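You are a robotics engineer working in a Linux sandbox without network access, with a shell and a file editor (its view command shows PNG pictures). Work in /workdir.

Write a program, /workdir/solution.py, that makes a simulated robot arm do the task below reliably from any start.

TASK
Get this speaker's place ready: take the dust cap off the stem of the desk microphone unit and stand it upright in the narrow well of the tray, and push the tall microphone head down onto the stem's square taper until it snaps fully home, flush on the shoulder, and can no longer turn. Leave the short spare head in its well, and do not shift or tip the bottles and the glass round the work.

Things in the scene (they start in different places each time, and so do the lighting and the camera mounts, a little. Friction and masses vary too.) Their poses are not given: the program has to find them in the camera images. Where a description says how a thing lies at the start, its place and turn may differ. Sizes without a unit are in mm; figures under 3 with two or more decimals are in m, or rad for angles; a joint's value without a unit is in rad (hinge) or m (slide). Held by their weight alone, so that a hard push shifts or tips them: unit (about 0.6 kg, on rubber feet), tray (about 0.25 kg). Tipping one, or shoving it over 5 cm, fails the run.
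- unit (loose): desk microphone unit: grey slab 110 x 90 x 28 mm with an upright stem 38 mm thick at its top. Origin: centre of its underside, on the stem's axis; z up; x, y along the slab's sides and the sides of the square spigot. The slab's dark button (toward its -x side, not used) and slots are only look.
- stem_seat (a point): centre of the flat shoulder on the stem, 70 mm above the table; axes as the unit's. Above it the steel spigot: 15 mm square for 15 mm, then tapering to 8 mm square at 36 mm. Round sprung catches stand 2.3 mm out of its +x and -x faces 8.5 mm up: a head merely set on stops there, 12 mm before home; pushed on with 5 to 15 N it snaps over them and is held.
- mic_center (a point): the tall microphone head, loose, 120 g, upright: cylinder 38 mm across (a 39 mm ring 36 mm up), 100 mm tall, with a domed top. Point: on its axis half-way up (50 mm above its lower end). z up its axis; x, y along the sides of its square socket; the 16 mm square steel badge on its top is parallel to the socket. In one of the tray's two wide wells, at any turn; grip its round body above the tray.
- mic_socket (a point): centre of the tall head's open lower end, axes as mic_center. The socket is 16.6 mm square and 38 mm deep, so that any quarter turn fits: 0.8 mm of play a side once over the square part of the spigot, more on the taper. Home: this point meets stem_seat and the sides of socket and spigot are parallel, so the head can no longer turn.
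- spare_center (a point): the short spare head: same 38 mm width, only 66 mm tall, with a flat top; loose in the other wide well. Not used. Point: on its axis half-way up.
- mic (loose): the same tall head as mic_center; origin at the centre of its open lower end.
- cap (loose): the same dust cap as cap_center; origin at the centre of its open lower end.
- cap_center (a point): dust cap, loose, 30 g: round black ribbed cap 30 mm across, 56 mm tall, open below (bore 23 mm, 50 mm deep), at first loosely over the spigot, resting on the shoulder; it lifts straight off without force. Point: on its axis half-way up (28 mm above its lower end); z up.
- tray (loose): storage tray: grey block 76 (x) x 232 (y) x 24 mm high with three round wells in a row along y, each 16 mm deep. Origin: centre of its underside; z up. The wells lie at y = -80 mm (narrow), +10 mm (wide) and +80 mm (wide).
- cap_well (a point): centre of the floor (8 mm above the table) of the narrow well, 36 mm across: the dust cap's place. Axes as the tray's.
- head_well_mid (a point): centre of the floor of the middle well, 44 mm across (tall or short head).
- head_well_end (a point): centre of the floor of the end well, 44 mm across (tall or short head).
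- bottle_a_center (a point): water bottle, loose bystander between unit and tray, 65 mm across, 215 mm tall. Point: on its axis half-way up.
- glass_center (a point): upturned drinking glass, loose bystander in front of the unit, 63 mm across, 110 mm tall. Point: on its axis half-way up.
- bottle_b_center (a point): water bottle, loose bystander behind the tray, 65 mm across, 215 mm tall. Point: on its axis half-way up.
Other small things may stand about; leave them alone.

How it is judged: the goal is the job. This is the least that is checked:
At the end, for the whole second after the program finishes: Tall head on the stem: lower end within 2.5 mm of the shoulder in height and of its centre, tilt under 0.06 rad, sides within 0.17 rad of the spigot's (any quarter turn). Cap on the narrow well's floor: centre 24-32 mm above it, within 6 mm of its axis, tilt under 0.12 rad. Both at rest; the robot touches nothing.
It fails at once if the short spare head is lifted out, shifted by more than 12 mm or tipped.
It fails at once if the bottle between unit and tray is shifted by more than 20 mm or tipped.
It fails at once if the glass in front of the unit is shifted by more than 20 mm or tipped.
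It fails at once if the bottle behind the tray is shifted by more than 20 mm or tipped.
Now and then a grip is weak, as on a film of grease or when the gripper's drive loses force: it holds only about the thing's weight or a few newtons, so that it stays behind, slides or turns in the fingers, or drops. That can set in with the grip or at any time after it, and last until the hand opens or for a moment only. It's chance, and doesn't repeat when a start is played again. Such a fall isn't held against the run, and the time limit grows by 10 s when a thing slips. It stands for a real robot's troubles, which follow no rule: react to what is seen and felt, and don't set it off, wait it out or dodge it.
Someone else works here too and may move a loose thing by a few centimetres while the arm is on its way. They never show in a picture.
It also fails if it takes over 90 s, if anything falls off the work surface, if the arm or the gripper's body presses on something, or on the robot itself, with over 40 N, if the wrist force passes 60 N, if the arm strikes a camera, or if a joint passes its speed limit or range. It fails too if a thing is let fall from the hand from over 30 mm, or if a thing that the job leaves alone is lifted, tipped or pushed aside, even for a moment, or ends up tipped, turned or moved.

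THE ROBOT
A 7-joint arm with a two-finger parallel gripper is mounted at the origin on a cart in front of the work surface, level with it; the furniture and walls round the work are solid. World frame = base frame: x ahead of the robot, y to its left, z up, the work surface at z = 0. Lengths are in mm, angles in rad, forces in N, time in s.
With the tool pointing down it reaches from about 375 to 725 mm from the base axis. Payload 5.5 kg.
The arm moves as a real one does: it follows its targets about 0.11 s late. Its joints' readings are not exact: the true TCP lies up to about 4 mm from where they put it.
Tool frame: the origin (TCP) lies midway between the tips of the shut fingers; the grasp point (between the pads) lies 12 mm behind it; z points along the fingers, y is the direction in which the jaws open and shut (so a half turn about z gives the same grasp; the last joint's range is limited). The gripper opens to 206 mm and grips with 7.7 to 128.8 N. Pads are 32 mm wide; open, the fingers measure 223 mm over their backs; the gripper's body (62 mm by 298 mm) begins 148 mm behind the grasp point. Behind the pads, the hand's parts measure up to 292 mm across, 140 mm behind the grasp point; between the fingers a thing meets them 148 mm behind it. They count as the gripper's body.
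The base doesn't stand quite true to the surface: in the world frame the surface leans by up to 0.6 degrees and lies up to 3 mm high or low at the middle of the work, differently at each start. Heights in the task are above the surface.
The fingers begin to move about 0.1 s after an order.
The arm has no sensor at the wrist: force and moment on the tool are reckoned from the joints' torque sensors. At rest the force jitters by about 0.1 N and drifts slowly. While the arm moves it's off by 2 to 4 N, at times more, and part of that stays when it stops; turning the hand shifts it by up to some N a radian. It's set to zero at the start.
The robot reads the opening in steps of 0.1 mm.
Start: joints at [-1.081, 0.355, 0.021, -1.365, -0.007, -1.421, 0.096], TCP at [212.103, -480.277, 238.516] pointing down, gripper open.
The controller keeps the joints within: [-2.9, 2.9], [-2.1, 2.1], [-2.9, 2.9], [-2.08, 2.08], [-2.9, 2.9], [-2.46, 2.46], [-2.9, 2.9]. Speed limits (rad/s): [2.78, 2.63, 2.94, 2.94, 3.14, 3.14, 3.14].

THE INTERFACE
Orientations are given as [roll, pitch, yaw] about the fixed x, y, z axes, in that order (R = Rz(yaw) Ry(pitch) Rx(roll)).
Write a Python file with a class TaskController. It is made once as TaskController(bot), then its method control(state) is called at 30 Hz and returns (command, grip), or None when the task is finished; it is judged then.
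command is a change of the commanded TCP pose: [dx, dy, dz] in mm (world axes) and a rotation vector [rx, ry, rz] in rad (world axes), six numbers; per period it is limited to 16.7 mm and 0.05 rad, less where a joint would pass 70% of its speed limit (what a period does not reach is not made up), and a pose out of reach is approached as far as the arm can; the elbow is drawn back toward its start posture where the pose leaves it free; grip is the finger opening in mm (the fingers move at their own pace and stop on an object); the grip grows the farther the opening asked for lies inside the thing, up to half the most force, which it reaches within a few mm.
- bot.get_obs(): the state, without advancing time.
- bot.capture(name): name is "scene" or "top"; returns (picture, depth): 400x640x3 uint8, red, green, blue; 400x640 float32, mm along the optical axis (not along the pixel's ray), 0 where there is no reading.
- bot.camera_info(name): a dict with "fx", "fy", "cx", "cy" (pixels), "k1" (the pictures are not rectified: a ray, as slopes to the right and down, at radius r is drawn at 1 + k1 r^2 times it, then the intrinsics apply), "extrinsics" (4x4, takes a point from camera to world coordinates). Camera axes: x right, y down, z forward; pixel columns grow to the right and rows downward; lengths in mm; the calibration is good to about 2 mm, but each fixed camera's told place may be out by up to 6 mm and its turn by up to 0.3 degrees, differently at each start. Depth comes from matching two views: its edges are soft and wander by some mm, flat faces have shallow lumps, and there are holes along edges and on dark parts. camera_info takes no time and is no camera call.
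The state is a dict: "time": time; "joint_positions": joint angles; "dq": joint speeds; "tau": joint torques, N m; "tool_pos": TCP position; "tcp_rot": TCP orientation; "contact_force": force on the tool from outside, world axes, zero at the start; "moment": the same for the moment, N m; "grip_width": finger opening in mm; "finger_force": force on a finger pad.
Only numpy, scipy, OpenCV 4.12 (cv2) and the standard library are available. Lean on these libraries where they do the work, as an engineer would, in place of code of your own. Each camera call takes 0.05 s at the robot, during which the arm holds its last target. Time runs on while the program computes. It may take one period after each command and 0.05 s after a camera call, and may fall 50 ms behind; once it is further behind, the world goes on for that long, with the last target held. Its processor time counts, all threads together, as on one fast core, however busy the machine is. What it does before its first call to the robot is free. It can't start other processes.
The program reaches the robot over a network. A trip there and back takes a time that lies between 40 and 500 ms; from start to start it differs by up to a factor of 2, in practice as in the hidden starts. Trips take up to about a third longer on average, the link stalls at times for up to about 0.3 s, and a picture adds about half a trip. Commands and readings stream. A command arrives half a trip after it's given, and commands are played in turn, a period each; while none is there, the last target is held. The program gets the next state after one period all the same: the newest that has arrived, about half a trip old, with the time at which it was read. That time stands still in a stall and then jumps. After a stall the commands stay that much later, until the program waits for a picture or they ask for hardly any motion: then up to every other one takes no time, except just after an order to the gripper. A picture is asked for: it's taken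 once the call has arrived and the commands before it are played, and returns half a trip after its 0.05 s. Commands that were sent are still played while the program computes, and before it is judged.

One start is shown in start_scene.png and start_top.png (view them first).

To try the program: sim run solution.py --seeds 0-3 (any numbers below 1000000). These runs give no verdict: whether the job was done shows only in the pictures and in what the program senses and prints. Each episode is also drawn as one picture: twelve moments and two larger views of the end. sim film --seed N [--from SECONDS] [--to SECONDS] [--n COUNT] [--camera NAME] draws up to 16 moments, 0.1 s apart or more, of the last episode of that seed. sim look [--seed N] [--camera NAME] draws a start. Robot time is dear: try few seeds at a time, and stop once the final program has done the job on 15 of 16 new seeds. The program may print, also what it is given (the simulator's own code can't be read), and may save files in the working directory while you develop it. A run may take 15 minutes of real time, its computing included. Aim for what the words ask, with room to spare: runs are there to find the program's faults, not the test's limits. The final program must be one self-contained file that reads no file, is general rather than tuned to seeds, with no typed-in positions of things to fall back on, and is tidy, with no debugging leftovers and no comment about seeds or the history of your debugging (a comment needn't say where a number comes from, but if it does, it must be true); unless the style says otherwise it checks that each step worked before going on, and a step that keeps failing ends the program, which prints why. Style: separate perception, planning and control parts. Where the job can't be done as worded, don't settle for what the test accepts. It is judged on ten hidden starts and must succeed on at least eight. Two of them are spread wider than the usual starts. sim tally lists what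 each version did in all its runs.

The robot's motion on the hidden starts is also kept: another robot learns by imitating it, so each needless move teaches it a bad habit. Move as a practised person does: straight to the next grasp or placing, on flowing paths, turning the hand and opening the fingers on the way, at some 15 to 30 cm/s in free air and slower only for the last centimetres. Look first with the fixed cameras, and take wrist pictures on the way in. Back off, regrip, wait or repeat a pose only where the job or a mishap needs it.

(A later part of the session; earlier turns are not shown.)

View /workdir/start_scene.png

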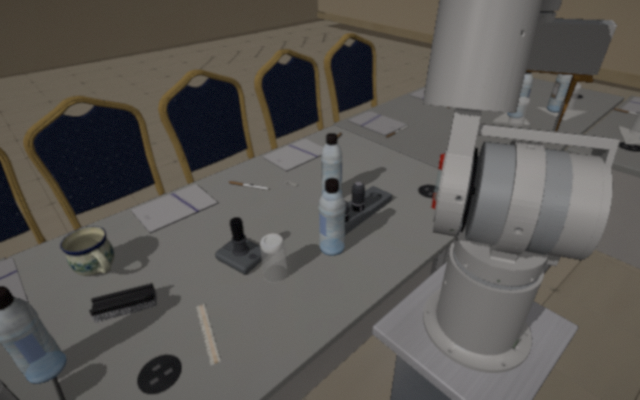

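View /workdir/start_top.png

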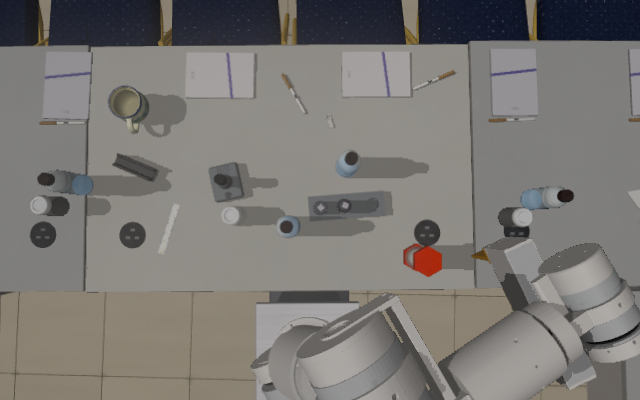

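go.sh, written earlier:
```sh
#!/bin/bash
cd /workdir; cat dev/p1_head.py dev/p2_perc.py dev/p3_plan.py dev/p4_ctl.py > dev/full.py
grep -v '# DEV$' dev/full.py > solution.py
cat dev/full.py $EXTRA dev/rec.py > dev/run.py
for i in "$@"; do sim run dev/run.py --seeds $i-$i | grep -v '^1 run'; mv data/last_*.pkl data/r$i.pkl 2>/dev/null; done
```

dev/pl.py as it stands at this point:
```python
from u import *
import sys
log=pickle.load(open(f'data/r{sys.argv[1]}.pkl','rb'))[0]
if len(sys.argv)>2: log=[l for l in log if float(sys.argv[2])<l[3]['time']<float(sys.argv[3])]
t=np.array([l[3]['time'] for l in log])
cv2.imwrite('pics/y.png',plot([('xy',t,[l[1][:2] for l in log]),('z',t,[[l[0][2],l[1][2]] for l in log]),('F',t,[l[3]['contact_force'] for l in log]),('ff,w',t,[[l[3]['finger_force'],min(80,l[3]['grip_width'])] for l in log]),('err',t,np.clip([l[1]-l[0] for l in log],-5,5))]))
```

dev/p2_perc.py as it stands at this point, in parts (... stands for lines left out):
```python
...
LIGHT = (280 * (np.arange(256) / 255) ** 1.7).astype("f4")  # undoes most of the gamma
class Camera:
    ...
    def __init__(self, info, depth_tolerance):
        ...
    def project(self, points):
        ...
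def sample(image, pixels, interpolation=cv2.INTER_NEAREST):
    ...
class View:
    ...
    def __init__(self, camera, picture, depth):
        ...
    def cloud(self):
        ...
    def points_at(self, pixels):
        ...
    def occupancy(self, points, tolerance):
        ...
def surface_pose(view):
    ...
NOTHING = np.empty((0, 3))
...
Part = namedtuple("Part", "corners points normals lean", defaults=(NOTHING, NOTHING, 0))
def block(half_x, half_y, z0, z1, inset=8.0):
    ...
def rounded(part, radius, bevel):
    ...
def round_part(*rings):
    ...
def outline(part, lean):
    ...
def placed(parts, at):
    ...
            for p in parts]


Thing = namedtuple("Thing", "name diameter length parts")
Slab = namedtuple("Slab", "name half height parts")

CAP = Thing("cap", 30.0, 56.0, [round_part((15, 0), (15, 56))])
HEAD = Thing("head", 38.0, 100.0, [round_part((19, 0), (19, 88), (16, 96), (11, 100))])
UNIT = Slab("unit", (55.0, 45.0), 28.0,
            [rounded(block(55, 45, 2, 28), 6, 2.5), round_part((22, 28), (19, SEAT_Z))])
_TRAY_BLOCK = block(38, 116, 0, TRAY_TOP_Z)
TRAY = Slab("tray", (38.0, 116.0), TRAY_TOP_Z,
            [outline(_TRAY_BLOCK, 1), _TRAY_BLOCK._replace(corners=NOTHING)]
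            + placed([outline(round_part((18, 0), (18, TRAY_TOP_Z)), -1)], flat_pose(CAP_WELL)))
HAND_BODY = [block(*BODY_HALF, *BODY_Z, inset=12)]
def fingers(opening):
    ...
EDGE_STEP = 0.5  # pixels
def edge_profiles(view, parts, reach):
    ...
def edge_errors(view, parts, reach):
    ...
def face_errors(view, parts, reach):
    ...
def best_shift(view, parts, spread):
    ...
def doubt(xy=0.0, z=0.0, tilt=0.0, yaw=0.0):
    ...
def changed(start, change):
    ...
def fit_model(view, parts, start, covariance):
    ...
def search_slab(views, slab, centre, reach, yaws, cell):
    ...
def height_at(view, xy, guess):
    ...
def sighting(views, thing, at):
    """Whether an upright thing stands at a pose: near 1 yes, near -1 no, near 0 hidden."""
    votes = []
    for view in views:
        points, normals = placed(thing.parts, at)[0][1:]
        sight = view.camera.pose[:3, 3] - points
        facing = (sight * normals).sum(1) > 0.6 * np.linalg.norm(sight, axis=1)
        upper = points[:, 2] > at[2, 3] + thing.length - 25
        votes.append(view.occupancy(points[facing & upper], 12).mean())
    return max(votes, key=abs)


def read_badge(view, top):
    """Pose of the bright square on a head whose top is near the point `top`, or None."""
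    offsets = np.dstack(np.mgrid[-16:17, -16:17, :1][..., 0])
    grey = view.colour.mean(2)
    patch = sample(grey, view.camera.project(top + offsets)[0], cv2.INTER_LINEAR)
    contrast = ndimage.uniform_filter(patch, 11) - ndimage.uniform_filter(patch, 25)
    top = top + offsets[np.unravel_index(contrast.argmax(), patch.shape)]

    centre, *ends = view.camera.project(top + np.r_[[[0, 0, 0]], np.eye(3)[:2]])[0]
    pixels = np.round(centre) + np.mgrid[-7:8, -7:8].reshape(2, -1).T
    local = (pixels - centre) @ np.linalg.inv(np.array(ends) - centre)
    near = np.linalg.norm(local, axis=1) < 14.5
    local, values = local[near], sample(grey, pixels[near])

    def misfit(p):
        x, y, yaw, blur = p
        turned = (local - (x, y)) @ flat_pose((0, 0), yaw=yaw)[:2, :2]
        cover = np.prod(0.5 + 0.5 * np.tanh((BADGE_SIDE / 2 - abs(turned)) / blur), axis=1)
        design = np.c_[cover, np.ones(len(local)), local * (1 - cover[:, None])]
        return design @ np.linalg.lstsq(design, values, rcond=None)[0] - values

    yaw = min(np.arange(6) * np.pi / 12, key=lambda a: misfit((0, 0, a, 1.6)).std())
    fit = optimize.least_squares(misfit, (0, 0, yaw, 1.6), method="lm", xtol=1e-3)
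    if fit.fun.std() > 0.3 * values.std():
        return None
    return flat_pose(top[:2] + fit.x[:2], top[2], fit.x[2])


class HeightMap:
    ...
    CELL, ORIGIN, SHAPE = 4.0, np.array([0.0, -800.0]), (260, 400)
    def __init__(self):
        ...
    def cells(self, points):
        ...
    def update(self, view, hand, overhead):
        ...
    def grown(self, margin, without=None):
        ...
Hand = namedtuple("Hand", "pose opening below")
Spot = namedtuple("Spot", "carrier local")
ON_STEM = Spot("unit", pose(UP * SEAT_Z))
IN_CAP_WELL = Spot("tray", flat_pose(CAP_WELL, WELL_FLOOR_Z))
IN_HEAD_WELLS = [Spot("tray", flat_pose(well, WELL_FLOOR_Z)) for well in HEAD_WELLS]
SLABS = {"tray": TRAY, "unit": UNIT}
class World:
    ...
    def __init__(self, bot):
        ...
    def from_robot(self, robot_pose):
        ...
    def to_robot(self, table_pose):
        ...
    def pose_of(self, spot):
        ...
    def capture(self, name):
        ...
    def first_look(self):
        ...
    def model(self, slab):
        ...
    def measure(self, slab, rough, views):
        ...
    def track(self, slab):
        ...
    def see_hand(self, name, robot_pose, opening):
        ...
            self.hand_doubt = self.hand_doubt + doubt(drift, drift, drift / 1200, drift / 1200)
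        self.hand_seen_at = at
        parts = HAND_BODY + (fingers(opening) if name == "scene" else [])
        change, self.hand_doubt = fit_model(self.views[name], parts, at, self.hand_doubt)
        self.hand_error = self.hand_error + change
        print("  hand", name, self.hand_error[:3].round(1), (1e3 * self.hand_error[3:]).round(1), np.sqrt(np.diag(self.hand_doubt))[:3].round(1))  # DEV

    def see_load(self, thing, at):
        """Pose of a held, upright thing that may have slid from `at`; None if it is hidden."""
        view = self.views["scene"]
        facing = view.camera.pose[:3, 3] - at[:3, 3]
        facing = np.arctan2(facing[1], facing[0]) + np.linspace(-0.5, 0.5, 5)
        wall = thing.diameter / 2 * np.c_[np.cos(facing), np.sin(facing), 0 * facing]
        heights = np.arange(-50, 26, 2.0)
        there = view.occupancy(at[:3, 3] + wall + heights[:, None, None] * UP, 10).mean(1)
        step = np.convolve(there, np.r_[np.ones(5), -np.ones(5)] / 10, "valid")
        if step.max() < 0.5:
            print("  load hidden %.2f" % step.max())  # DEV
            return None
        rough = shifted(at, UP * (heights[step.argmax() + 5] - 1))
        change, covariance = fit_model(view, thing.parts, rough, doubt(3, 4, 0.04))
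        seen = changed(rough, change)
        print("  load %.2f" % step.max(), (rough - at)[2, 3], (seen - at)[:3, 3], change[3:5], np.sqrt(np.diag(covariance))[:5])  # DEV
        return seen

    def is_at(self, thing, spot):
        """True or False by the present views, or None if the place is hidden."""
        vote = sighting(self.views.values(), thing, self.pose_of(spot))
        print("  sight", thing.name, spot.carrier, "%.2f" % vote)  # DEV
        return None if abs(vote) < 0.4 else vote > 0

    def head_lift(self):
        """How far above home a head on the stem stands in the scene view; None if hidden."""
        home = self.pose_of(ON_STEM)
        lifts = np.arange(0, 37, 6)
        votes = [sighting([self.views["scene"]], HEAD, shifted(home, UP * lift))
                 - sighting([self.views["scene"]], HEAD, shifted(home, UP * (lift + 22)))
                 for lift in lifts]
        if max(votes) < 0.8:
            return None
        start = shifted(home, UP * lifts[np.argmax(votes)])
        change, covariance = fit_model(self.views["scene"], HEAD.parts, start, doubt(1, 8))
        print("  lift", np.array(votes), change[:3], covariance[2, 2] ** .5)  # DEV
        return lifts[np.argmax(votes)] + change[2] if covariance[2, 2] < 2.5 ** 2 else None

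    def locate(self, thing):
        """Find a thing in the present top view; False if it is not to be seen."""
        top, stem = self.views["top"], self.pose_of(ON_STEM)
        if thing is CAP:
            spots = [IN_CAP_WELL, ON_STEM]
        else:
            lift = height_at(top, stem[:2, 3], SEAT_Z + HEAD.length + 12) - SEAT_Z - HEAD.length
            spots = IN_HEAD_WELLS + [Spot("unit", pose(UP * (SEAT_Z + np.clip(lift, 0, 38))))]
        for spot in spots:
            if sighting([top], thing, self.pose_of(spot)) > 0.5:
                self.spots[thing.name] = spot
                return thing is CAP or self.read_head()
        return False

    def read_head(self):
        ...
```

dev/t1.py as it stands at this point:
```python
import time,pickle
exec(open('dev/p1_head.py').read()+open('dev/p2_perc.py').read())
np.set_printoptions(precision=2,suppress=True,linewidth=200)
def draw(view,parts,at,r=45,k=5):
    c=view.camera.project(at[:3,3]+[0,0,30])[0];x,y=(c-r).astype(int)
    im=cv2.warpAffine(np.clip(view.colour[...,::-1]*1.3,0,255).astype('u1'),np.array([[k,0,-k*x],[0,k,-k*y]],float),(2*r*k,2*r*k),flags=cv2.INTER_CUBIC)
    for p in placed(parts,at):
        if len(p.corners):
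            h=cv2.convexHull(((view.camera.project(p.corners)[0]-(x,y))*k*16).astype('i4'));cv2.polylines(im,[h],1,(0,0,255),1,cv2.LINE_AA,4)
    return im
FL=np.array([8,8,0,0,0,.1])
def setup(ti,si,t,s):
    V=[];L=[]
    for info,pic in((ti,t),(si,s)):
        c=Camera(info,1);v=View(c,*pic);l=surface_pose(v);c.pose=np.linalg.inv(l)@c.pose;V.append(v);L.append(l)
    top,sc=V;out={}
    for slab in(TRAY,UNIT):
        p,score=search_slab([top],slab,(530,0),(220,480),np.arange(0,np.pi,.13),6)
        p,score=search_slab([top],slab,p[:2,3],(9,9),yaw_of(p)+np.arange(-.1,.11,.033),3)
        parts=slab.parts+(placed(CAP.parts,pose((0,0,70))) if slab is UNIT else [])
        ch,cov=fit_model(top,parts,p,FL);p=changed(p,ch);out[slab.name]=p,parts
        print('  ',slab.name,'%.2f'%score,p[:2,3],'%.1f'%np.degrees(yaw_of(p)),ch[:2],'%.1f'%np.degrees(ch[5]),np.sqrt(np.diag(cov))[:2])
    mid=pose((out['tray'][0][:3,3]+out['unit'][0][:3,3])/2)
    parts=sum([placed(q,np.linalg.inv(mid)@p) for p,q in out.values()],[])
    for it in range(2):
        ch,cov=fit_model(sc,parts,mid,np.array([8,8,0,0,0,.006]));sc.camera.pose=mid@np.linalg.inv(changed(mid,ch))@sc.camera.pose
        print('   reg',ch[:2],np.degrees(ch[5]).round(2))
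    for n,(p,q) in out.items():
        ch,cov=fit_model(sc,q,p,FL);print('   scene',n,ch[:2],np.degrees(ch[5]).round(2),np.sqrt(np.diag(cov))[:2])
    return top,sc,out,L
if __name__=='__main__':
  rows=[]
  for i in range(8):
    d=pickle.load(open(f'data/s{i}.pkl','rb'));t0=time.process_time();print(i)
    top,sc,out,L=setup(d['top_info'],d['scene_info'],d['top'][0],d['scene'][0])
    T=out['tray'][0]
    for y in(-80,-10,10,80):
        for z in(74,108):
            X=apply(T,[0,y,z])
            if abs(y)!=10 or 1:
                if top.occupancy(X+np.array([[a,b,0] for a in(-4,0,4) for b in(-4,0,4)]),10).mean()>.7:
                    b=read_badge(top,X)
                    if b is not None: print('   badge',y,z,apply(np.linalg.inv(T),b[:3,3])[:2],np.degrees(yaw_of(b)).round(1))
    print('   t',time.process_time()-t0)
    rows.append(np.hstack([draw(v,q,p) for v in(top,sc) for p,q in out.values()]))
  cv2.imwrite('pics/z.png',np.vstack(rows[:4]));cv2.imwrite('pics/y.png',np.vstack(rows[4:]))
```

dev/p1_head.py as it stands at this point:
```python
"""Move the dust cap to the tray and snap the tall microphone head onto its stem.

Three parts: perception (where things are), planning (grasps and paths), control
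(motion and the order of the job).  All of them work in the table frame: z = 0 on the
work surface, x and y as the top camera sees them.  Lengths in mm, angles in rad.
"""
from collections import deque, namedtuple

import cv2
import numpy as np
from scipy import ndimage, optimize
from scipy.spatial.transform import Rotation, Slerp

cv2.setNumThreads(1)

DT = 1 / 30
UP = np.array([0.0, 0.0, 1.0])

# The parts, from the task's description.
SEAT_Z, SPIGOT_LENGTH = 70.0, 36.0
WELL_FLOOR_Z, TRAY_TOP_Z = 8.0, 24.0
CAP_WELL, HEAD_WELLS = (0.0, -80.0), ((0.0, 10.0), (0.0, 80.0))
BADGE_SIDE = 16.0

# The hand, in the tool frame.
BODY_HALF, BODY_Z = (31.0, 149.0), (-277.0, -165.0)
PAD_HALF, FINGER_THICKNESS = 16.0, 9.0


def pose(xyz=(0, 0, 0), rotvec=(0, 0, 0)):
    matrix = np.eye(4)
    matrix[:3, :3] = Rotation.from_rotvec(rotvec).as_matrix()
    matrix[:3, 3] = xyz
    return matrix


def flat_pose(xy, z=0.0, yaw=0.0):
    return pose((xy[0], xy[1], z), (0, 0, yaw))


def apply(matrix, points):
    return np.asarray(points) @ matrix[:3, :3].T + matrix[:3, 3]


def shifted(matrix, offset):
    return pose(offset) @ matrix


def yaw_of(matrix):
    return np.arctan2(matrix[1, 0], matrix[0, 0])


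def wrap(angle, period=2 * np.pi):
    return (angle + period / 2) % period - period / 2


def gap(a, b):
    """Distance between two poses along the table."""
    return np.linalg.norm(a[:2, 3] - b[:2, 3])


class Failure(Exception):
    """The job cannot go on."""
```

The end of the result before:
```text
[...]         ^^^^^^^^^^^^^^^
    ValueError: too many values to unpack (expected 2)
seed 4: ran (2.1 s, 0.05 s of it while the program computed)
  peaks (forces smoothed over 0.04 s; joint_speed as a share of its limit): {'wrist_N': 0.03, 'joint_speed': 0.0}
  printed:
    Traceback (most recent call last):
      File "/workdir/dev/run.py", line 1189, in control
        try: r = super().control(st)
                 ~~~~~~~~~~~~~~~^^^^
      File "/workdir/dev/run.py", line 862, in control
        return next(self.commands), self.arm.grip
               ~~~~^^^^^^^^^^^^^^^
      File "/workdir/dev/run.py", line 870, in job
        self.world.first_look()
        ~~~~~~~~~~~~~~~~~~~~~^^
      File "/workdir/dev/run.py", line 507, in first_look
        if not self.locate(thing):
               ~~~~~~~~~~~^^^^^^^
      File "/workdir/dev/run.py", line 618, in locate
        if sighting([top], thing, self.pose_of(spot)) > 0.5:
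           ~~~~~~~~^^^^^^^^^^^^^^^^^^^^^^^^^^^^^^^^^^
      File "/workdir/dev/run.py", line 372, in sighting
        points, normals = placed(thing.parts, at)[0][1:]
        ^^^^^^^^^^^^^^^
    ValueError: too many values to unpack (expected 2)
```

```bash
cd /workdir; sed -i 's/points, normals = placed(thing.parts, at)\[0\]\[1:\]/_, points, normals, _ = placed(thing.parts, at)[0]/' dev/p2_perc.py
cat > dev/replay.py <<'E'
import sys,pickle,time
exec(compile(''.join(open(f'dev/{p}.py').read() for p in('p1_head','p2_perc','p3_plan','p4_ctl')),'full','exec'))
np.set_printoptions(suppress=True,precision=2)
log,shots,info=pickle.load(open(f'data/r{sys.argv[1]}.pkl','rb'))
class B:
    i=0;k=0;st=log[0][3]
    def get_obs(s):return s.st
    def camera_info(s,n):return info[n]
    def capture(s,n):
        while s.k<len(shots)-1 and shots[s.k][0]!=n:s.k+=1
        _,r,s.st,s.i=shots[min(s.k,len(shots)-1)];s.k+=1;return r
b=B();c=TaskController(b)
while 1:
    b.st=log[min(b.i,len(log)-1)][3];t=time.process_time();r=c.control(b.st);b.i+=1;t=time.process_time()-t
    if t>.03:print('   cpu %.2f'%t)
    if r is None:break
E
cp data/r0.pkl data/r900.pkl; OPENBLAS_NUM_THREADS=1 python3 dev/replay.py 0 2>&1 | head -60
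```

```text
  badge [-1.6  9.6  8. ] -25.5
  yaw -0.11 cost 0.60 [500.77 191.37  96.  ]
   cpu 0.24
4.5 look [ 0.3  2.2 -0.6]
  hand top [6.8 2.1 0.5] [-0.4 -0.1  0.5] [1.1 1.8 1. ]
  hand scene [ 6.9  1.3 -0.9] [-1.9 -0.7  1.8] [1.  1.  0.7]
  track tray ['scene', 'top'] 0.82 0.113 [0. 4.]
    -> [-0.2  -0.44] 0.4 [0.59 0.78] True 
  track unit ['scene', 'top'] 0.62 0.066 [4. 0.]
  sight cap unit 0.67
   cpu 0.15
7.0 gripped 29.96 4.88290392793715 [-1.01  0.65 -0.34] [ 0.27  0.34 -0.25]
  yaw -0.11 cost 0.61 [ 565.02 -148.85   33.75]
   cpu 0.05
13.8 look [ 1.   0.  -3.2]
  hand top [ 7.   0.3 -0.7] [-1.7 -0.7  2. ] [1.2 1.  1. ]
  hand scene [ 7.1  0.7 -0.7] [-1.2 -1.2  0.8] [1.  0.8 0.7]
  track tray ['scene', 'top'] 0.45 0.131 [-4.  4.]
  track unit ['scene', 'top'] 0.83 0.232 [0. 0.]
    -> [ 0.11 -0.01] 1.1 [0.74 0.79] True 
  load 0.70 3.0 [-0.8   1.51  3.63] [-0.01 -0.  ] [1.73 1.8  2.06 0.04 0.03]
   cpu 0.15
  yaw -0.76 cost 1.64 [547.24 -61.03  62.  ]
   cpu 0.07
19.0 look [ 0.6  4.1 -1.7]
  track tray ['scene'] 0.37 0.094 [-4.  8.]
    -> [-0.91  0.11] -0.2 [1.44 1.33] None 
  sight cap tray 0.67
  sight head tray 0.00
   cpu 0.06
21.7 gripped 37.878 4.44343026727438 [-0.1   2.3   9.47] [-2.49 -0.11 -7.43]
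28.4 look [-1.9  0.4  0.6]
  hand top [6.9 2.1 0.5] [-1.2 -1.5  1. ] [1.  0.9 0.7]
  hand scene [ 6.9  2.1 -0.5] [-1.1 -0.7  0.2] [0.8 0.8 0.6]
  track tray ['scene', 'top'] 0.84 0.166 [0. 4.]
    -> [-0.6  -0.89] -0.2 [0.6  0.84] True 
  track unit ['scene', 'top'] 0.65 0.171 [0. 4.]
  load 0.56 9.0 [0.16 0.05 3.31] [0. 0.] [1.7  1.39 1.74 0.02 0.03]
   cpu 0.16
  lift None False
35.4 s: the head does not seem to be home
  track tray ['top'] 0.84 0.145 [0. 4.]
    -> [-0.31  0.01] -0.1 [0.61 0.86] True 
  track unit ['top'] 0.37 0.082 [0. 0.]
   cpu 0.11
  track tray ['top'] 0.84 0.141 [0. 4.]
    -> [-0.15 -0.45] 0.0 [0.6  0.85] True 
  track unit ['top'] 0.37 0.082 [0. 0.]
giving up: the head is not to be found
   cpu 0.08
```

```bash
cd /workdir; dev/go.sh 1 2 3 4
```

```text
seed 1: ran (25.27 s, 0.29 s of it while the program computed)
  peaks (forces smoothed over 0.04 s; joint_speed as a share of its limit): {'wrist_N': 27.54, 'joint_speed': 0.22}
  printed:
      badge [-0.7 77.9  8. ] 24.4
      yaw 0.15 cost 1.07 [523.65 -96.09  96.  ]
    3.7 look [ 0.1  2.3 -1. ]
      hand top [-0.5  7.3  0.6] [-0.5 -0.9  0.1] [1.1 1.3 1.1]
      hand scene [-0.8  7.3  0.8] [ 0.2 -0.6  0.6] [0.9 0.9 0.8]
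      track tray ['scene', 'top'] 0.83 0.186 [0. 0.]
        -> [-0.23  0.07] -0.2 [0.57 0.89] True 
      track unit ['scene', 'top'] 0.43 0.074 [0. 8.]
        -> [ 1.88 -0.9 ] -2.0 [1.2  1.17] False 
      sight cap unit 0.78
    5.8 gripped 29.639 6.606442630290985 [-0.42 -0.92  1.86] [-0.43  0.03 -0.06]
      yaw 0.55 cost 0.75 [514.09 126.96  33.94]
    9.0 look [-0.9  1.1 -1.6]
      hand top [-0.8  8.   1.2] [ 0.1 -1.   0.7] [0.9 1.  0.8]
      hand scene [-0.5  8.   1.4] [-0.2 -2.   1.4] [0.8 0.8 0.7]
      track tray ['scene', 'top'] 0.72 0.167 [-4.  0.]
      track unit ['scene', 'top'] 0.89 0.257 [0. 0.]
        -> [-0.14  0.15] -0.1 [0.71 0.76] True 
      load 0.56 5.0 [-0.16  1.99  6.2 ] [-0.01 -0.01] [2.03 1.73 2.31 0.03 0.04]
    the cap has slid in the fingers
      yaw 1.46 cost 2.95 [525.   284.53  62.  ]
    13.8 look [ 0.3  2.6 -0.3]
      track tray ['scene'] 0.71 0.174 [-4.  0.]
      sight cap tray 0.92
      sight head tray 0.33
    15.6 gripped 37.664 6.4669290371239185 [-1.01 -1.59 -1.06] [-1.54 -0.96 -0.65]
    18.9 look [-0.8  0.4 -1.9]
      hand top [-0.8  7.   1. ] [ 0.2 -1.6  2.5] [0.9 0.8 0.8]
      hand scene [-0.9  7.3  1.2] [ 0.4 -1.3  3.3] [0.7 0.8 0.6]
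      track tray ['scene', 'top'] 0.79 0.165 [0. 0.]
        -> [-0.35 -2.3 ] -0.2 [0.58 0.9 ] True 
      track unit ['scene', 'top'] 0.43 0.083 [0. 8.]
        -> [0.05 0.45] 0.7 [1.47 1.52] False 
      load 0.52 11.0 [0.28 1.26 5.02] [ 0.   -0.01] [1.61 1.61 1.74 0.03 0.03]
    the head has slid in the fingers
    22.2  resisted at 6.6 [-1.53  1.44 24.1 ] [ 10.25 -11.45   0.  ]
      lift [ 1.33  1.    0.67  1.    0.   -0.67  0.67] [ 0.16 -0.58 -1.7 ] 2.100335901993422
      lift -1.7029333909348494 False
    done
seed 1 drawn, picture: /workdir/pics/film_19_1.png
seed 2: ran (38.04 s, 0.51 s of it while the program computed)
  peaks (forces smoothed over 0.04 s; joint_speed as a share of its limit): {'wrist_N': 42.07, 'joint_speed': 0.26}
  printed:
      badge [-0.8 80.1  8. ] -11.5
      yaw -0.37 cost 0.71 [479.77 271.36  96.  ]
    4.9 look [-1.2  1.6 -1.3]
      hand top [6.1 3.3 4.1] [-0.1  0.4  0.5] [1.2 1.2 1. ]
      hand scene [6.5 2.9 3.5] [ 1.4 -1.7  3. ] [1.  0.8 0.7]
      track tray ['scene', 'top'] 0.83 0.126 [0. 4.]
        -> [0.09 0.  ] -0.0 [0.6  0.68] True 
      track unit ['scene', 'top'] 0.67 0.182 [-4.  0.]
      sight cap unit 0.85
    7.1 gripped 29.746 6.732571078464389 [-1.67 -0.23 -1.23] [-0.44 -0.28 -0.05]
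      yaw -0.37 cost 0.60 [ 508.46 -224.91   33.95]
    10.9 look [-1.2 -2.2 -0.4]
      hand top [8.2 1.6 3.1] [ 1.5 -2.2  3.3] [1.1 1.  1. ]
      hand scene [8.2 1.2 2.8] [ 1.2 -2.6  2.6] [0.9 0.9 0.8]
      track tray ['scene', 'top'] 0.68 0.113 [-4.  4.]
      track unit ['scene', 'top'] 0.86 0.242 [0. 0.]
        -> [0.88 0.49] 0.5 [0.75 0.68] True 
      load hidden 0.30
      yaw 1.07 cost 1.39 [563.3  -74.46  62.  ]
    16.2 look [ 1.   1.2 -0.4]
      track tray ['scene'] 0.56 0.072 [-4.  4.]
      sight cap tray 0.89
      sight head tray 0.33
    17.9 gripped 37.878 10.830787024606252 [-0.12 -1.19 -3.28] [-1.93  0.06 -0.6 ]
    21.3 look [-0.6  2.7 -0.4]
      hand top [7.1 3.2 4.2] [ 1.7 -3.9  3. ] [1.1 0.8 0.8]
      hand scene [7.4 3.5 3.8] [ 2.1 -4.3  2.9] [0.9 0.7 0.7]
      track tray ['scene', 'top'] 0.81 0.135 [0. 4.]
        -> [-0.13 -0.32] 0.0 [0.64 0.81] True 
      track unit ['scene', 'top'] 0.86 0.212 [-4.  0.]
        -> [0.7  0.32] -0.2 [0.86 0.84] True 
      load 0.80 11.0 [-1.59  0.98  7.65] [-0.   -0.03] [1.89 1.37 1.95 0.02 0.03]
    the head has slid in the fingers
    24.6  resisted at 8.5 [-1.12 -1.14 23.1 ] [-2.49 18.18  0.  ]
      lift [-0.29  1.5   1.    0.67 -0.33 -1.    0.33] [ 0.54 -0.2  -1.74] 1.943590357440309
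      lift 4.256734221305736 False
    25.9 s: the head does not seem to be home
      track tray ['top'] 0.86 0.164 [0. 0.]
        -> [0.22 0.37] -0.0 [0.64 0.81] True 
      track unit ['top'] 0.81 0.249 [0. 0.]
        -> [ 1.26 -0.24] 0.1 [0.83 0.79] True 
      badge [-0.9 -0.5 70. ] -0.1
      yaw 0.68 cost 0.97 [482.21 271.76 124.  ]
    31.4 look [ 2.2 -1.8  1.4]
      track unit ['scene'] 0.51 0.037 [-4.  0.]
      sight head unit 0.57
    33.2 gripped 37.557 9.695481173694134 [-2.2   0.52 13.57] [-0.26 -0.3  -1.36]
    34.8  resisted at -0.0 [-2.52 -0.77 17.45] [ 4.44 13.12  0.  ]
      lift [ 0.33  0.83  1.33  1.    0.33 -0.67  0.33] [ 0.37 -0.18 -7.66] 1.8922004996726942
      lift 4.34371407222294 True
    done
seed 2 drawn, picture: /workdir/pics/film_20_2.png
seed 3: ran (25.62 s, 0.23 s of it while the program computed)
  peaks (forces smoothed over 0.04 s; joint_speed as a share of its limit): {'wrist_N': 32.74, 'joint_speed': 0.22}
  printed:
      badge [1.7 8.7 8. ] -36.2
      yaw -0.24 cost 0.60 [ 446.74 -166.13   96.  ]
    3.6 look [2.8 2.2 0.2]
      hand top [ 3.7 -3.6  3.9] [0.1 0.5 0.7] [1.3 1.3 1.2]
      hand scene [ 3.1 -3.   4.1] [0.5 1.  3.5] [1.  1.  0.8]
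      track tray ['scene', 'top'] 0.83 0.158 [0. 0.]
        -> [ 0.01 -0.19] -0.0 [0.62 0.76] True 
      track unit ['scene', 'top'] 0.63 0.107 [-4.  8.]
        -> [-0.03  0.74] -2.3 [1.12 1.24] False 
      sight cap unit 1.00
    5.9 gripped 29.746 6.7277904180809855 [ 2.42  1.44 -0.13] [-0.82  0.09 -0.04]
      yaw 0.02 cost 0.32 [398.19 149.17  33.96]
    8.9 look [ 0.8  3.1 -0.1]
      hand top [ 2.2 -3.4  4. ] [0.4 0.7 4.1] [1.  1.1 0.9]
      hand scene [ 2.2 -2.9  3.1] [-1.6  0.2  5.9] [0.9 0.9 0.7]
      track tray ['scene', 'top'] 0.75 0.091 [0. 4.]
      track unit ['scene', 'top'] 0.81 0.221 [0. 4.]
        -> [ 1.08 -0.67] 0.2 [0.73 0.66] True 
      load 0.76 5.0 [-0.54  1.36  3.31] [-0.01 -0.01] [1.71 1.65 2.25 0.03 0.03]
      yaw 0.55 cost 1.09 [423.66 234.18  62.  ]
    13.7 look [ 0.  -0.2 -1.1]
      track tray ['scene'] 0.69 0.083 [-4.  0.]
      sight cap tray 0.80
      sight head tray 0.83
    15.6 gripped 37.771 8.51310370489955 [ 0.22  0.31 11.1 ] [-1.25 -1.31 -0.1 ]
    18.9 look [-0.4 -1.6  0.2]
      hand top [ 3.  -3.7  4.2] [-1.6  0.4  6.1] [1.  0.9 0.9]
      hand scene [ 2.8 -3.3  4.8] [-1.   0.6  6.8] [0.8 0.8 0.7]
      track tray ['scene', 'top'] 0.83 0.143 [0. 0.]
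        -> [ 0.   -0.19] 0.2 [0.64 0.77] True 
      track unit ['scene', 'top'] 0.66 0.073 [0. 4.]
      load 0.56 7.0 [0.74 0.62 4.3 ] [-0.  0.] [1.58 1.71 2.   0.03 0.03]
    the head has slid in the fingers
    22.4  resisted at 5.0 [-0.86  0.98 18.68] [12.17  6.02  0.  ]
      lift [0.33 1.33 1.33 0.67 0.   0.33 0.  ] [-0.15 -0.34 -5.19] 1.9968928699081507
      lift 0.8144191076394174 False
    done
seed 3 drawn, picture: /workdir/pics/film_21_3.png
seed 4: ran (27.84 s, 0.31 s of it while the program computed)
  peaks (forces smoothed over 0.04 s; joint_speed as a share of its limit): {'wrist_N': 25.08, 'joint_speed': 0.27}
  printed:
      badge [-0.6 79.5  8. ] -10.9
      yaw -0.24 cost 0.65 [491.91 233.39  96.  ]
    4.8 look [-0.1  1.9 -0.6]
      hand top [-1.3  4.  -3.6] [-0.2 -0.3 -0.6] [1.2 1.2 1. ]
      hand scene [-1.9  2.9 -3.2] [-1.3  0.3  0.9] [1.  0.8 0.7]
      track tray ['scene', 'top'] 0.84 0.126 [0. 4.]
        -> [0.06 0.1 ] 0.0 [0.56 0.68] True 
      track unit ['scene', 'top'] 0.63 0.138 [0. 4.]
      sight cap unit 0.77
    6.9 gripped 29.639 6.673825308680534 [-0.07 -0.9   0.57] [ 0.09 -0.42  0.41]
      yaw -0.24 cost 0.21 [ 499.63 -224.07   34.41]
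    10.4 look [-1.1 -1.9 -0.7]
      hand top [-2.6  2.6 -4.2] [-1.2 -0.1  0.7] [1.1 1.1 1.1]
      hand scene [-2.3  2.3 -3.7] [-1.6 -0.6 -0.7] [1.  0.9 0.8]
      track tray ['scene', 'top'] 0.69 0.124 [-4.  0.]
      track unit ['scene', 'top'] 0.86 0.227 [0. 0.]
        -> [ 0.18 -0.04] -0.1 [0.67 0.64] True 
      load 0.64 9.0 [-0.84  0.21  5.45] [-0. -0.] [1.76 1.9  2.14 0.04 0.03]
    the cap has slid in the fingers
      yaw 1.33 cost 1.73 [540.82 -70.01  62.  ]
    15.8 look [ 0.8  1.8 -0.8]
      track tray ['scene'] 0.66 0.124 [-4.  4.]
      sight cap tray 0.67
      sight head tray 1.00
    17.5 gripped 37.557 7.283618068322539 [-0.71  0.78 -1.98] [-1.2  -0.34 -0.13]
    20.7 look [-0.9  2.2 -1.3]
      hand top [-1.8  3.7 -3.7] [-1.  -0.8 -1.3] [1.  0.8 0.7]
      hand scene [-2.5  3.5 -3. ] [-0.7  0.6  0.1] [0.8 0.7 0.6]
      track tray ['scene', 'top'] 0.81 0.105 [-4.  0.]
        -> [-0.12 -0.29] -0.0 [0.57 0.73] True 
      track unit ['scene', 'top'] 0.84 0.221 [-4.  0.]
        -> [0.28 1.14] 0.1 [0.75 0.82] True 
      load 0.54 3.0 [0.77 0.34 2.94] [-0.01 -0.  ] [1.77 1.42 1.88 0.03 0.03]
    24.8  resisted at 0.5 [-1.89 -0.6  17.21] [0.5  7.36 0.  ]
      lift None True
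    done
seed 4 drawn, picture: /workdir/pics/film_22_4.png
```

```bash
cd /workdir; cat > dev/t7.py <<'E'
import sys,pickle,time,io,contextlib
exec(compile(''.join(open(f'dev/{p}.py').read() for p in('p1_head','p2_perc','p3_plan','p4_ctl')),'full','exec'))
exec('def draw'+open('dev/t1.py').read().split('def draw')[1].split('FL=')[0])
np.set_printoptions(suppress=True,precision=2,linewidth=200)
def replay(seed):
    log,shots,info=pickle.load(open(f'data/r{seed}.pkl','rb'))
    class B:
        i=0;k=0;st=log[0][3]
        def get_obs(s):return s.st
        def camera_info(s,n):return info[n]
        def capture(s,n):
            while s.k<len(shots)-1 and shots[s.k][0]!=n:s.k+=1
            _,r,s.st,s.i=shots[min(s.k,len(shots)-1)];s.k+=1;return r
    b=B();c=TaskController(b)
    with contextlib.redirect_stdout(io.StringIO()):
      while 1:
        b.st=log[min(b.i,len(log)-1)][3];r=c.control(b.st);b.i+=1
        if r is None:break
if __name__=='__main__':
  C=[]
  o1,o2=World.see_load,World.head_lift
  def a(s,th,at):C.append((s.views['scene'],th,at,sd));return o1(s,th,at)
  def b(s):C.append((s.views['scene'],HEAD,s.pose_of(ON_STEM),sd));return o2(s)
  World.see_load,World.head_lift=a,b
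  for sd in map(int,sys.argv[1:]):replay(sd)
  ims=[]
  for v,th,at,sd in C:
    v.colour=(v.colour/280)**(1/2.4)*255
    im=draw(v,th.parts,at,r=32,k=7);cv2.putText(im,str(sd),(5,20),0,.7,(0,255,255));ims.append(im)
  ims+=[ims[0]*0]*(-len(ims)%4)
  cv2.imwrite('pics/z.png',np.vstack([np.hstack(ims[j:j+4]) for j in range(0,len(ims),4)]))
E
python3 dev/t7.py 1 2 3 4; python3 dev/pl.py 3
```

View /workdir/pics/z.png

View /workdir/pics/y.png

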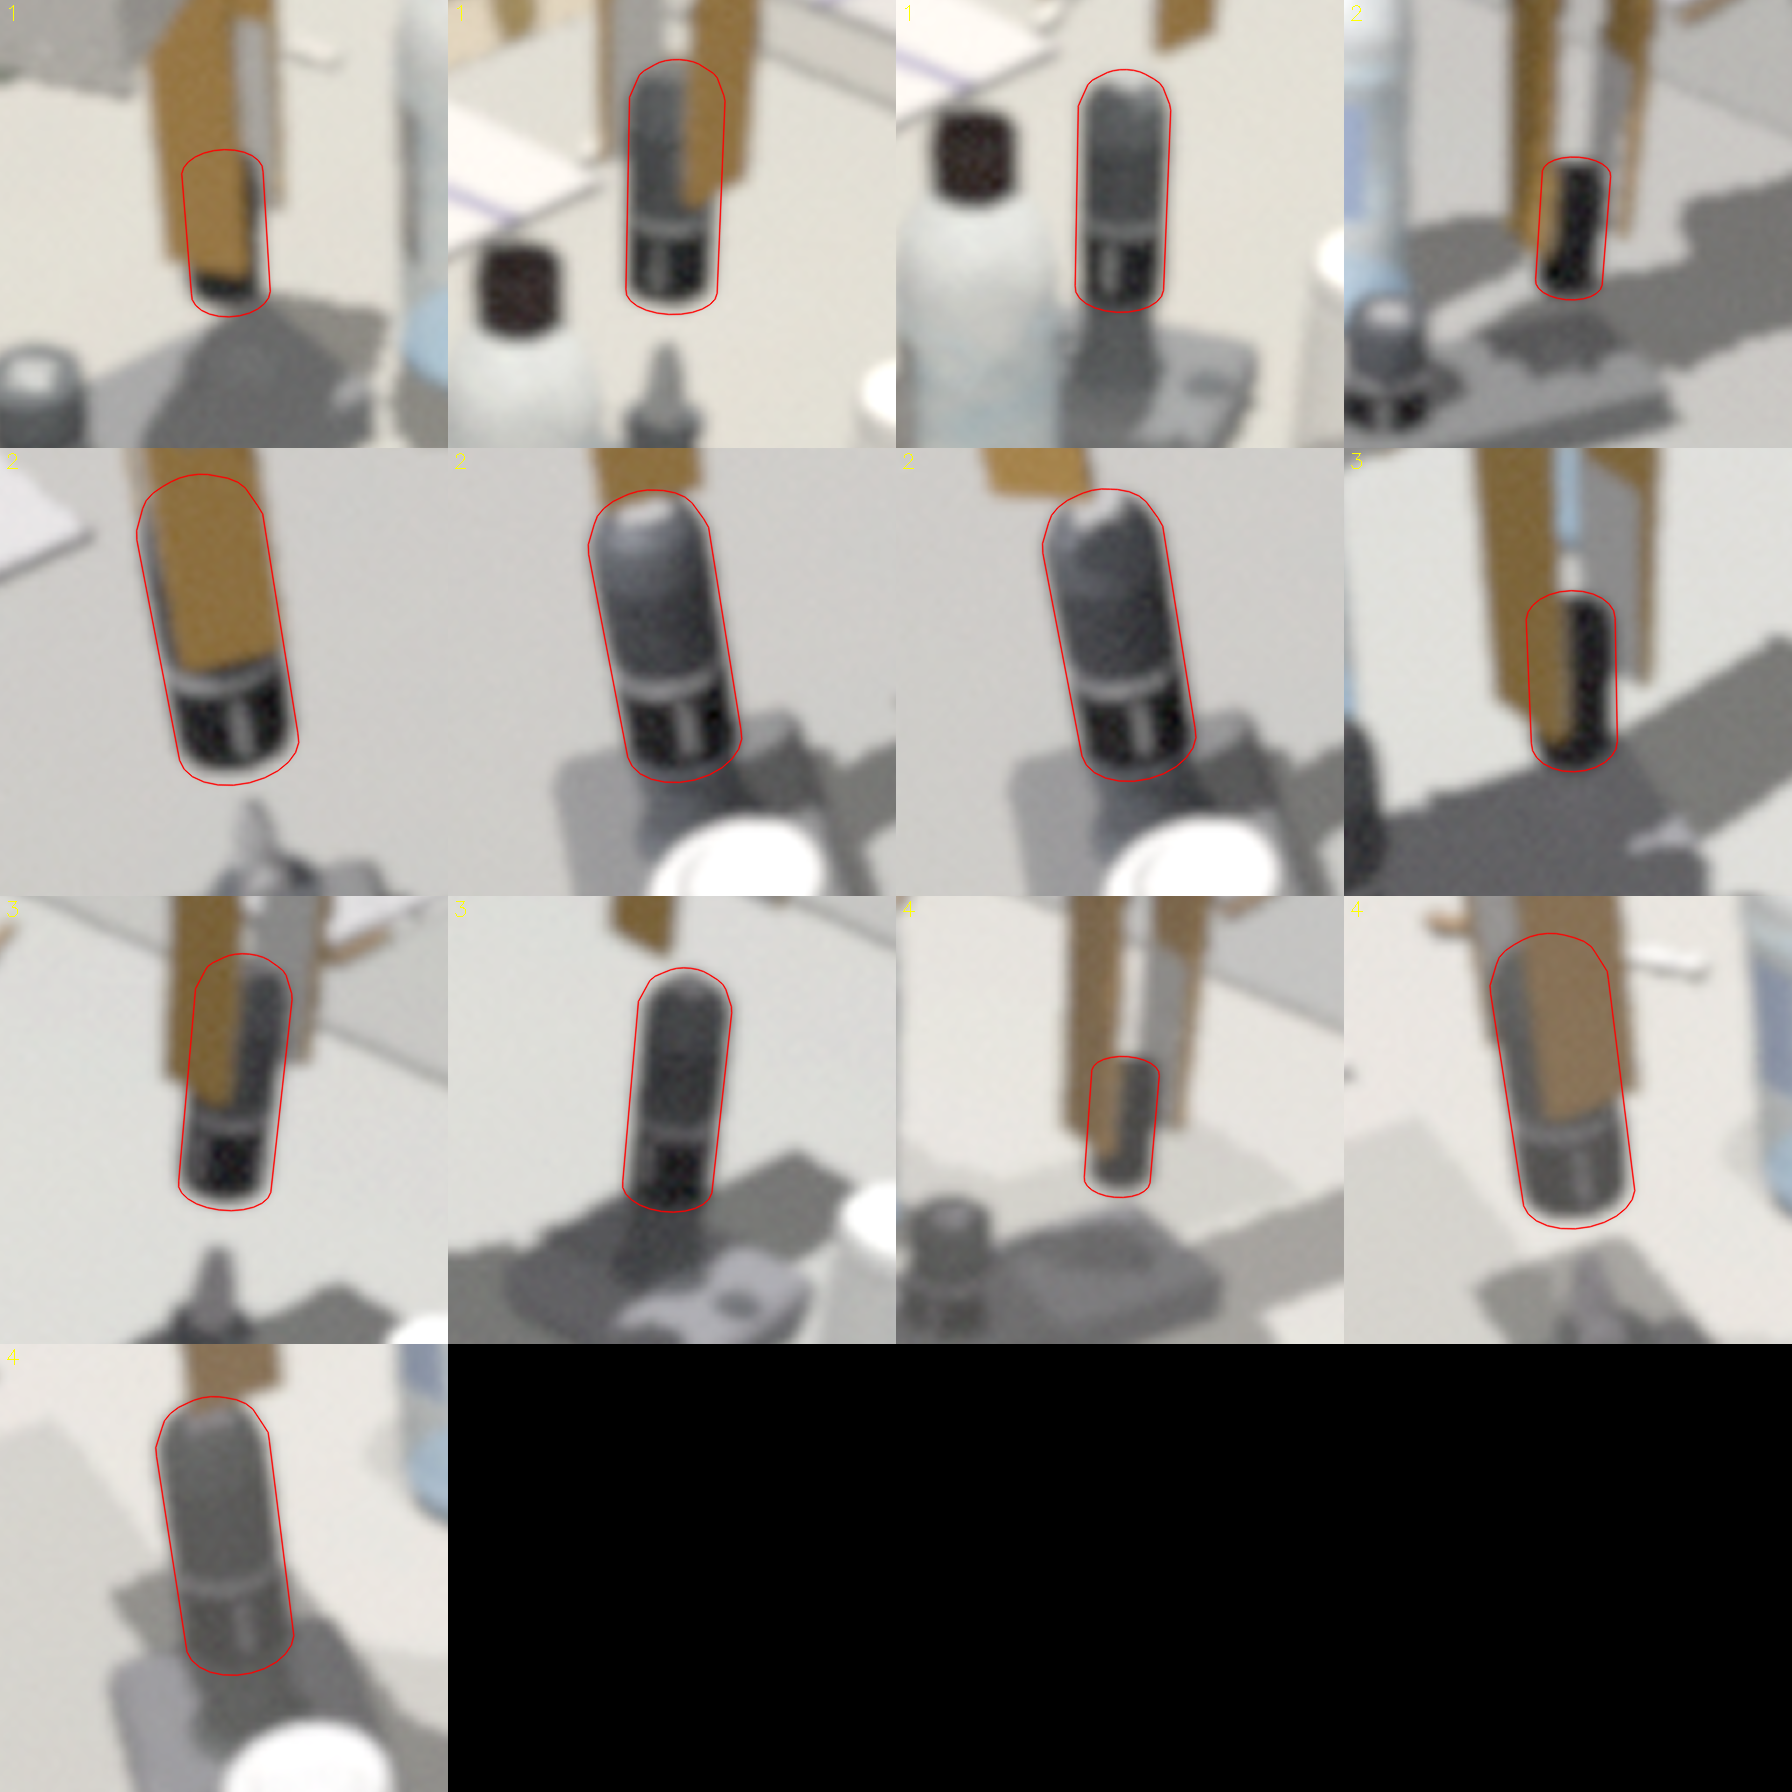

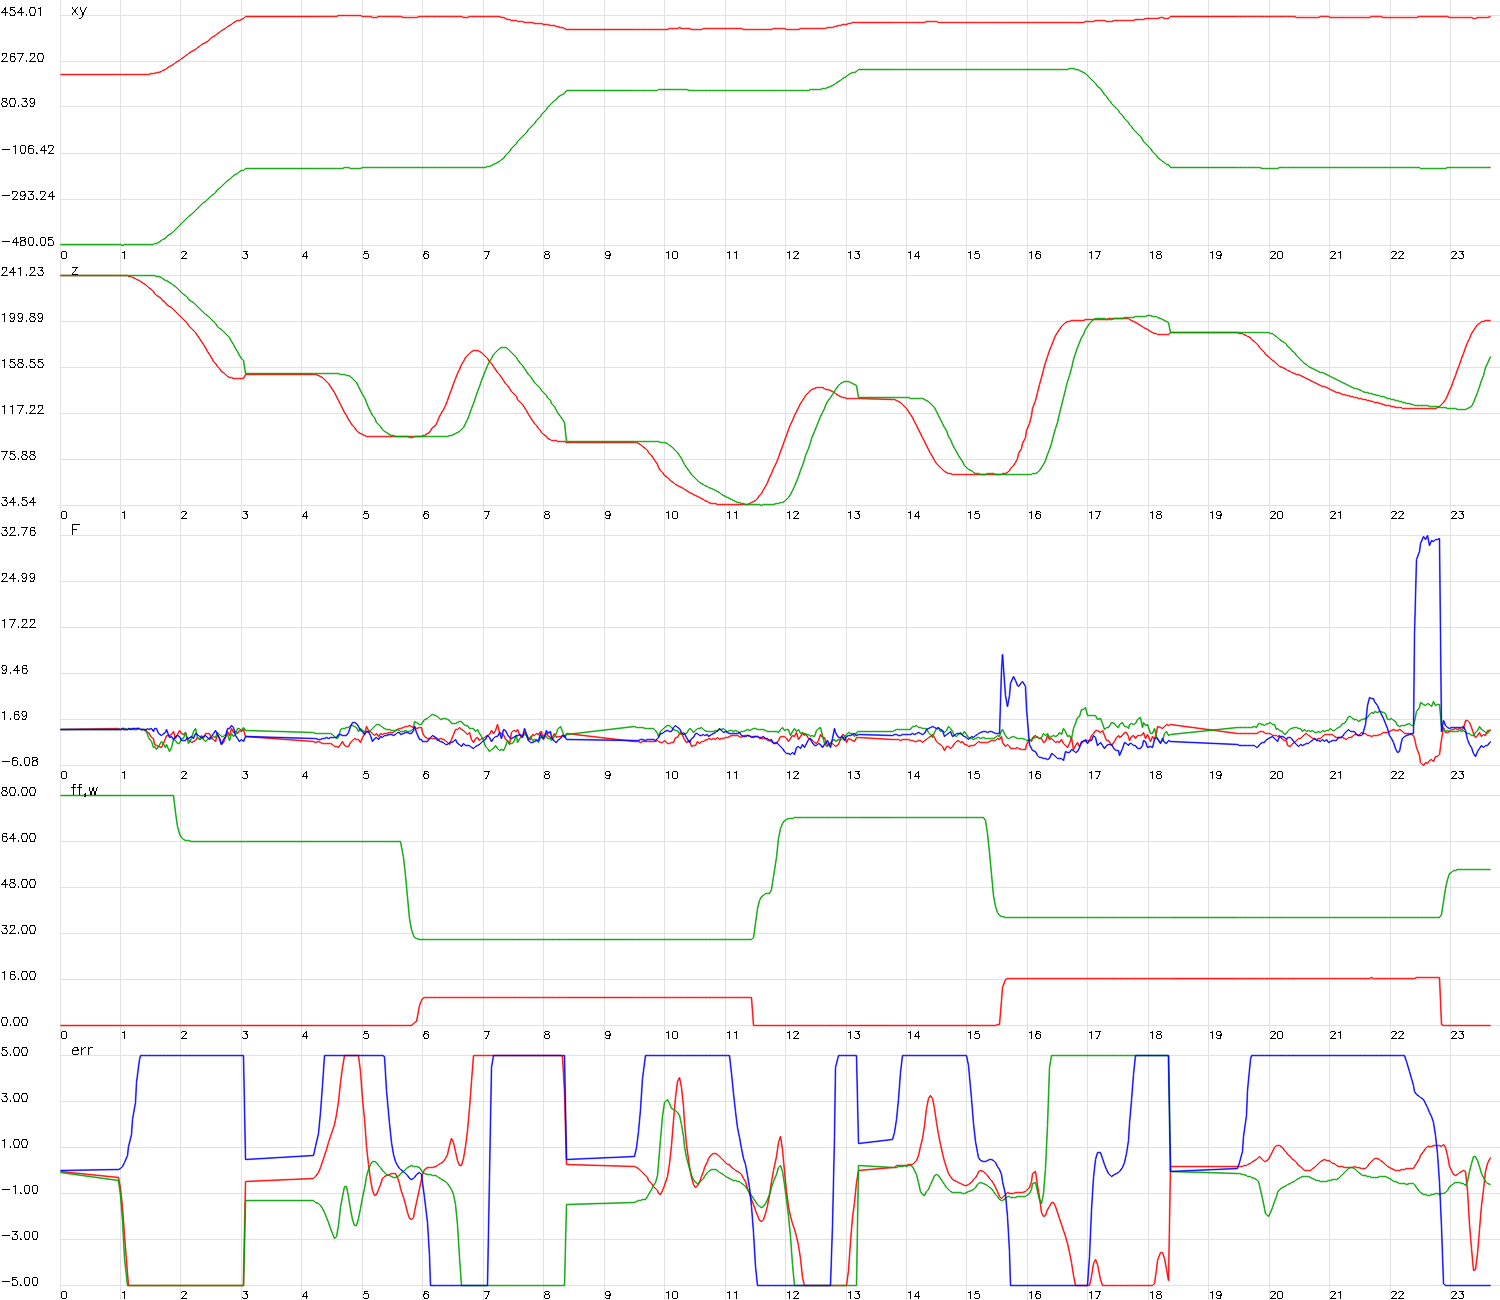

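```bash
cd /workdir; python3 - <<'E'
s=open('dev/p2_perc.py').read()
a=s.index('    def see_load');b=s.index('    def is_at')
s=s[:a]+'''    def see_load(self, thing, at):
        """Pose of a held, upright thing that may have slid from `at`; None if it is hidden."""
        view = self.views["scene"]
        slide = ring_offset(view, at, -40, 12) if thing is HEAD else end_offset(view, thing, at)
        print("  load slide", slide)  # DEV
        if slide is None:
            return None
        rough = shifted(at, UP * slide)
        change = fit_model(view, thing.parts, rough, doubt(3, 1, 0.04))[0]
        print("  load", change)  # DEV
        return changed(rough, change)

'''+s[b:]
a=s.index('    def head_lift');b=s.index('    def locate')
s=s[:a]+'''    def head_lift(self):
        """How far above home a head on the stem stands in the scene view; None if hidden."""
        return ring_offset(self.views["scene"], self.pose_of(ON_STEM), -6, SPIGOT_LENGTH)

'''+s[b:]
s=s.replace('''def read_badge(''','''def near_wall(view, thing, at, heights):
    """Points, by height, on the side of an upright thing that faces the camera."""
    sight = view.camera.pose[:3, 3] - at[:3, 3]
    angles = np.arctan2(sight[1], sight[0]) + np.linspace(-0.6, 0.6, 7)
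    wall = thing.diameter / 2 * np.c_[np.cos(angles), np.sin(angles), 0 * angles]
    return at[:3, 3] + wall + heights[:, None, None] * UP


def ring_offset(view, at, lowest, highest):
    """How far above `at` a head is, going by its bright ring; None if that does not show."""
    offsets = np.arange(lowest - 7, highest + 8.0)
    wall = near_wall(view, HEAD, at, RING_Z + offsets)
    grey = sample(view.colour, view.camera.project(wall)[0], cv2.INTER_LINEAR).mean(-1)
    ridge = np.log((grey[7:-7] + 1) / (np.maximum(grey[:-14], grey[14:]) + 1))
    ridge = np.median(ridge, axis=1) * (view.occupancy(wall[7:-7], 18).mean(1) > 0.5)
    print("  ring %.2f" % ridge.max(), offsets[7 + ridge.argmax()])  # DEV
    return offsets[7 + ridge.argmax()] if ridge.max() > 0.15 else None


def end_offset(view, thing, at):
    """How far above `at` a hanging dark thing ends; None if its end does not show."""
    offsets = np.arange(-40, 21.0)
    wall = near_wall(view, thing, at, offsets)
    grey = np.median(sample(view.colour, view.camera.project(wall)[0], cv2.INTER_LINEAR).mean(-1), axis=1)
    there = view.occupancy(wall, 18).mean(1)
    drop = (grey[:-6] - grey[6:]) * (grey[6:] < 0.7 * grey[:-6])
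    drop *= (ndimage.maximum_filter1d(there, 15)[6:] > 0.5) & (ndimage.minimum_filter1d(there, 9)[:-6] < -0.5)
    return offsets[3 + drop.argmax()] if drop.max() > 5 else None


def read_badge(''')
s=s.replace("round_part((19, 0), (19, 88), (16, 96), (11, 100))","round_part((19, 2), (19, 86), (17, 0), (16, 95), (10, 100))")
open('dev/p2_perc.py','w').write(s)
s=open('dev/p1_head.py').read()
s=s.replace("BADGE_SIDE = 16.0","BADGE_SIDE, RING_Z = 16.0, 36.0")
open('dev/p1_head.py','w').write(s)
E
for i in 0 1 2 3 4; do python3 dev/replay.py $i | grep -E "load|ring|lift"; echo; done
```

```text
  load slide 4.0
  load [-0.91  1.65  0.01 -0.01 -0.   -0.  ]
  ring 0.42 3.0
  load slide 3.0
  load [-0.13  0.31 -0.69 -0.   -0.01  0.  ]
  ring 0.00 4.0
  lift None False

  load slide 7.0
  load [-0.56  2.28  0.01 -0.01 -0.01  0.  ]
  ring 0.64 4.0
  load slide 4.0
  load [ 0.26  1.13 -0.29  0.   -0.01  0.  ]
  ring 0.55 5.0
  lift 5.0 True

  load slide 3.0
  load [ 0.65  1.14 -0.1  -0.01  0.    0.  ]
  ring 0.55 4.0
  load slide 4.0
  load [-0.1   0.2  -0.18  0.   -0.01 -0.  ]
  ring 0.98 5.0
  lift 5.0 True

  load slide 0.0
  load [ 0.37  0.68  0.09 -0.01 -0.01  0.  ]
  ring 0.53 4.0
  load slide 4.0
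  load [ 0.39  1.14 -0.37 -0.01 -0.   -0.  ]
  ring 0.61 3.0
  lift 3.0 True

  load slide 4.0
  load [-0.26 -0.38 -0.09 -0.   -0.   -0.  ]
  ring 0.18 3.0
  load slide 3.0
  load [-0.07  0.87 -0.25 -0.   -0.01 -0.  ]
  ring 0.38 4.0
  lift 4.0 True

full:376: RuntimeWarning: Mean of empty slice.
numpy/_core/_methods.py:144: RuntimeWarning: invalid value encountered in divide
  ret = ret.dtype.type(ret / rcount)
full:376: RuntimeWarning: Mean of empty slice.
numpy/_core/_methods.py:144: RuntimeWarning: invalid value encountered in divide
  ret = ret.dtype.type(ret / rcount)
full:376: RuntimeWarning: Mean of empty slice.
numpy/_core/_methods.py:144: RuntimeWarning: invalid value encountered in divide
  ret = ret.dtype.type(ret / rcount)
```

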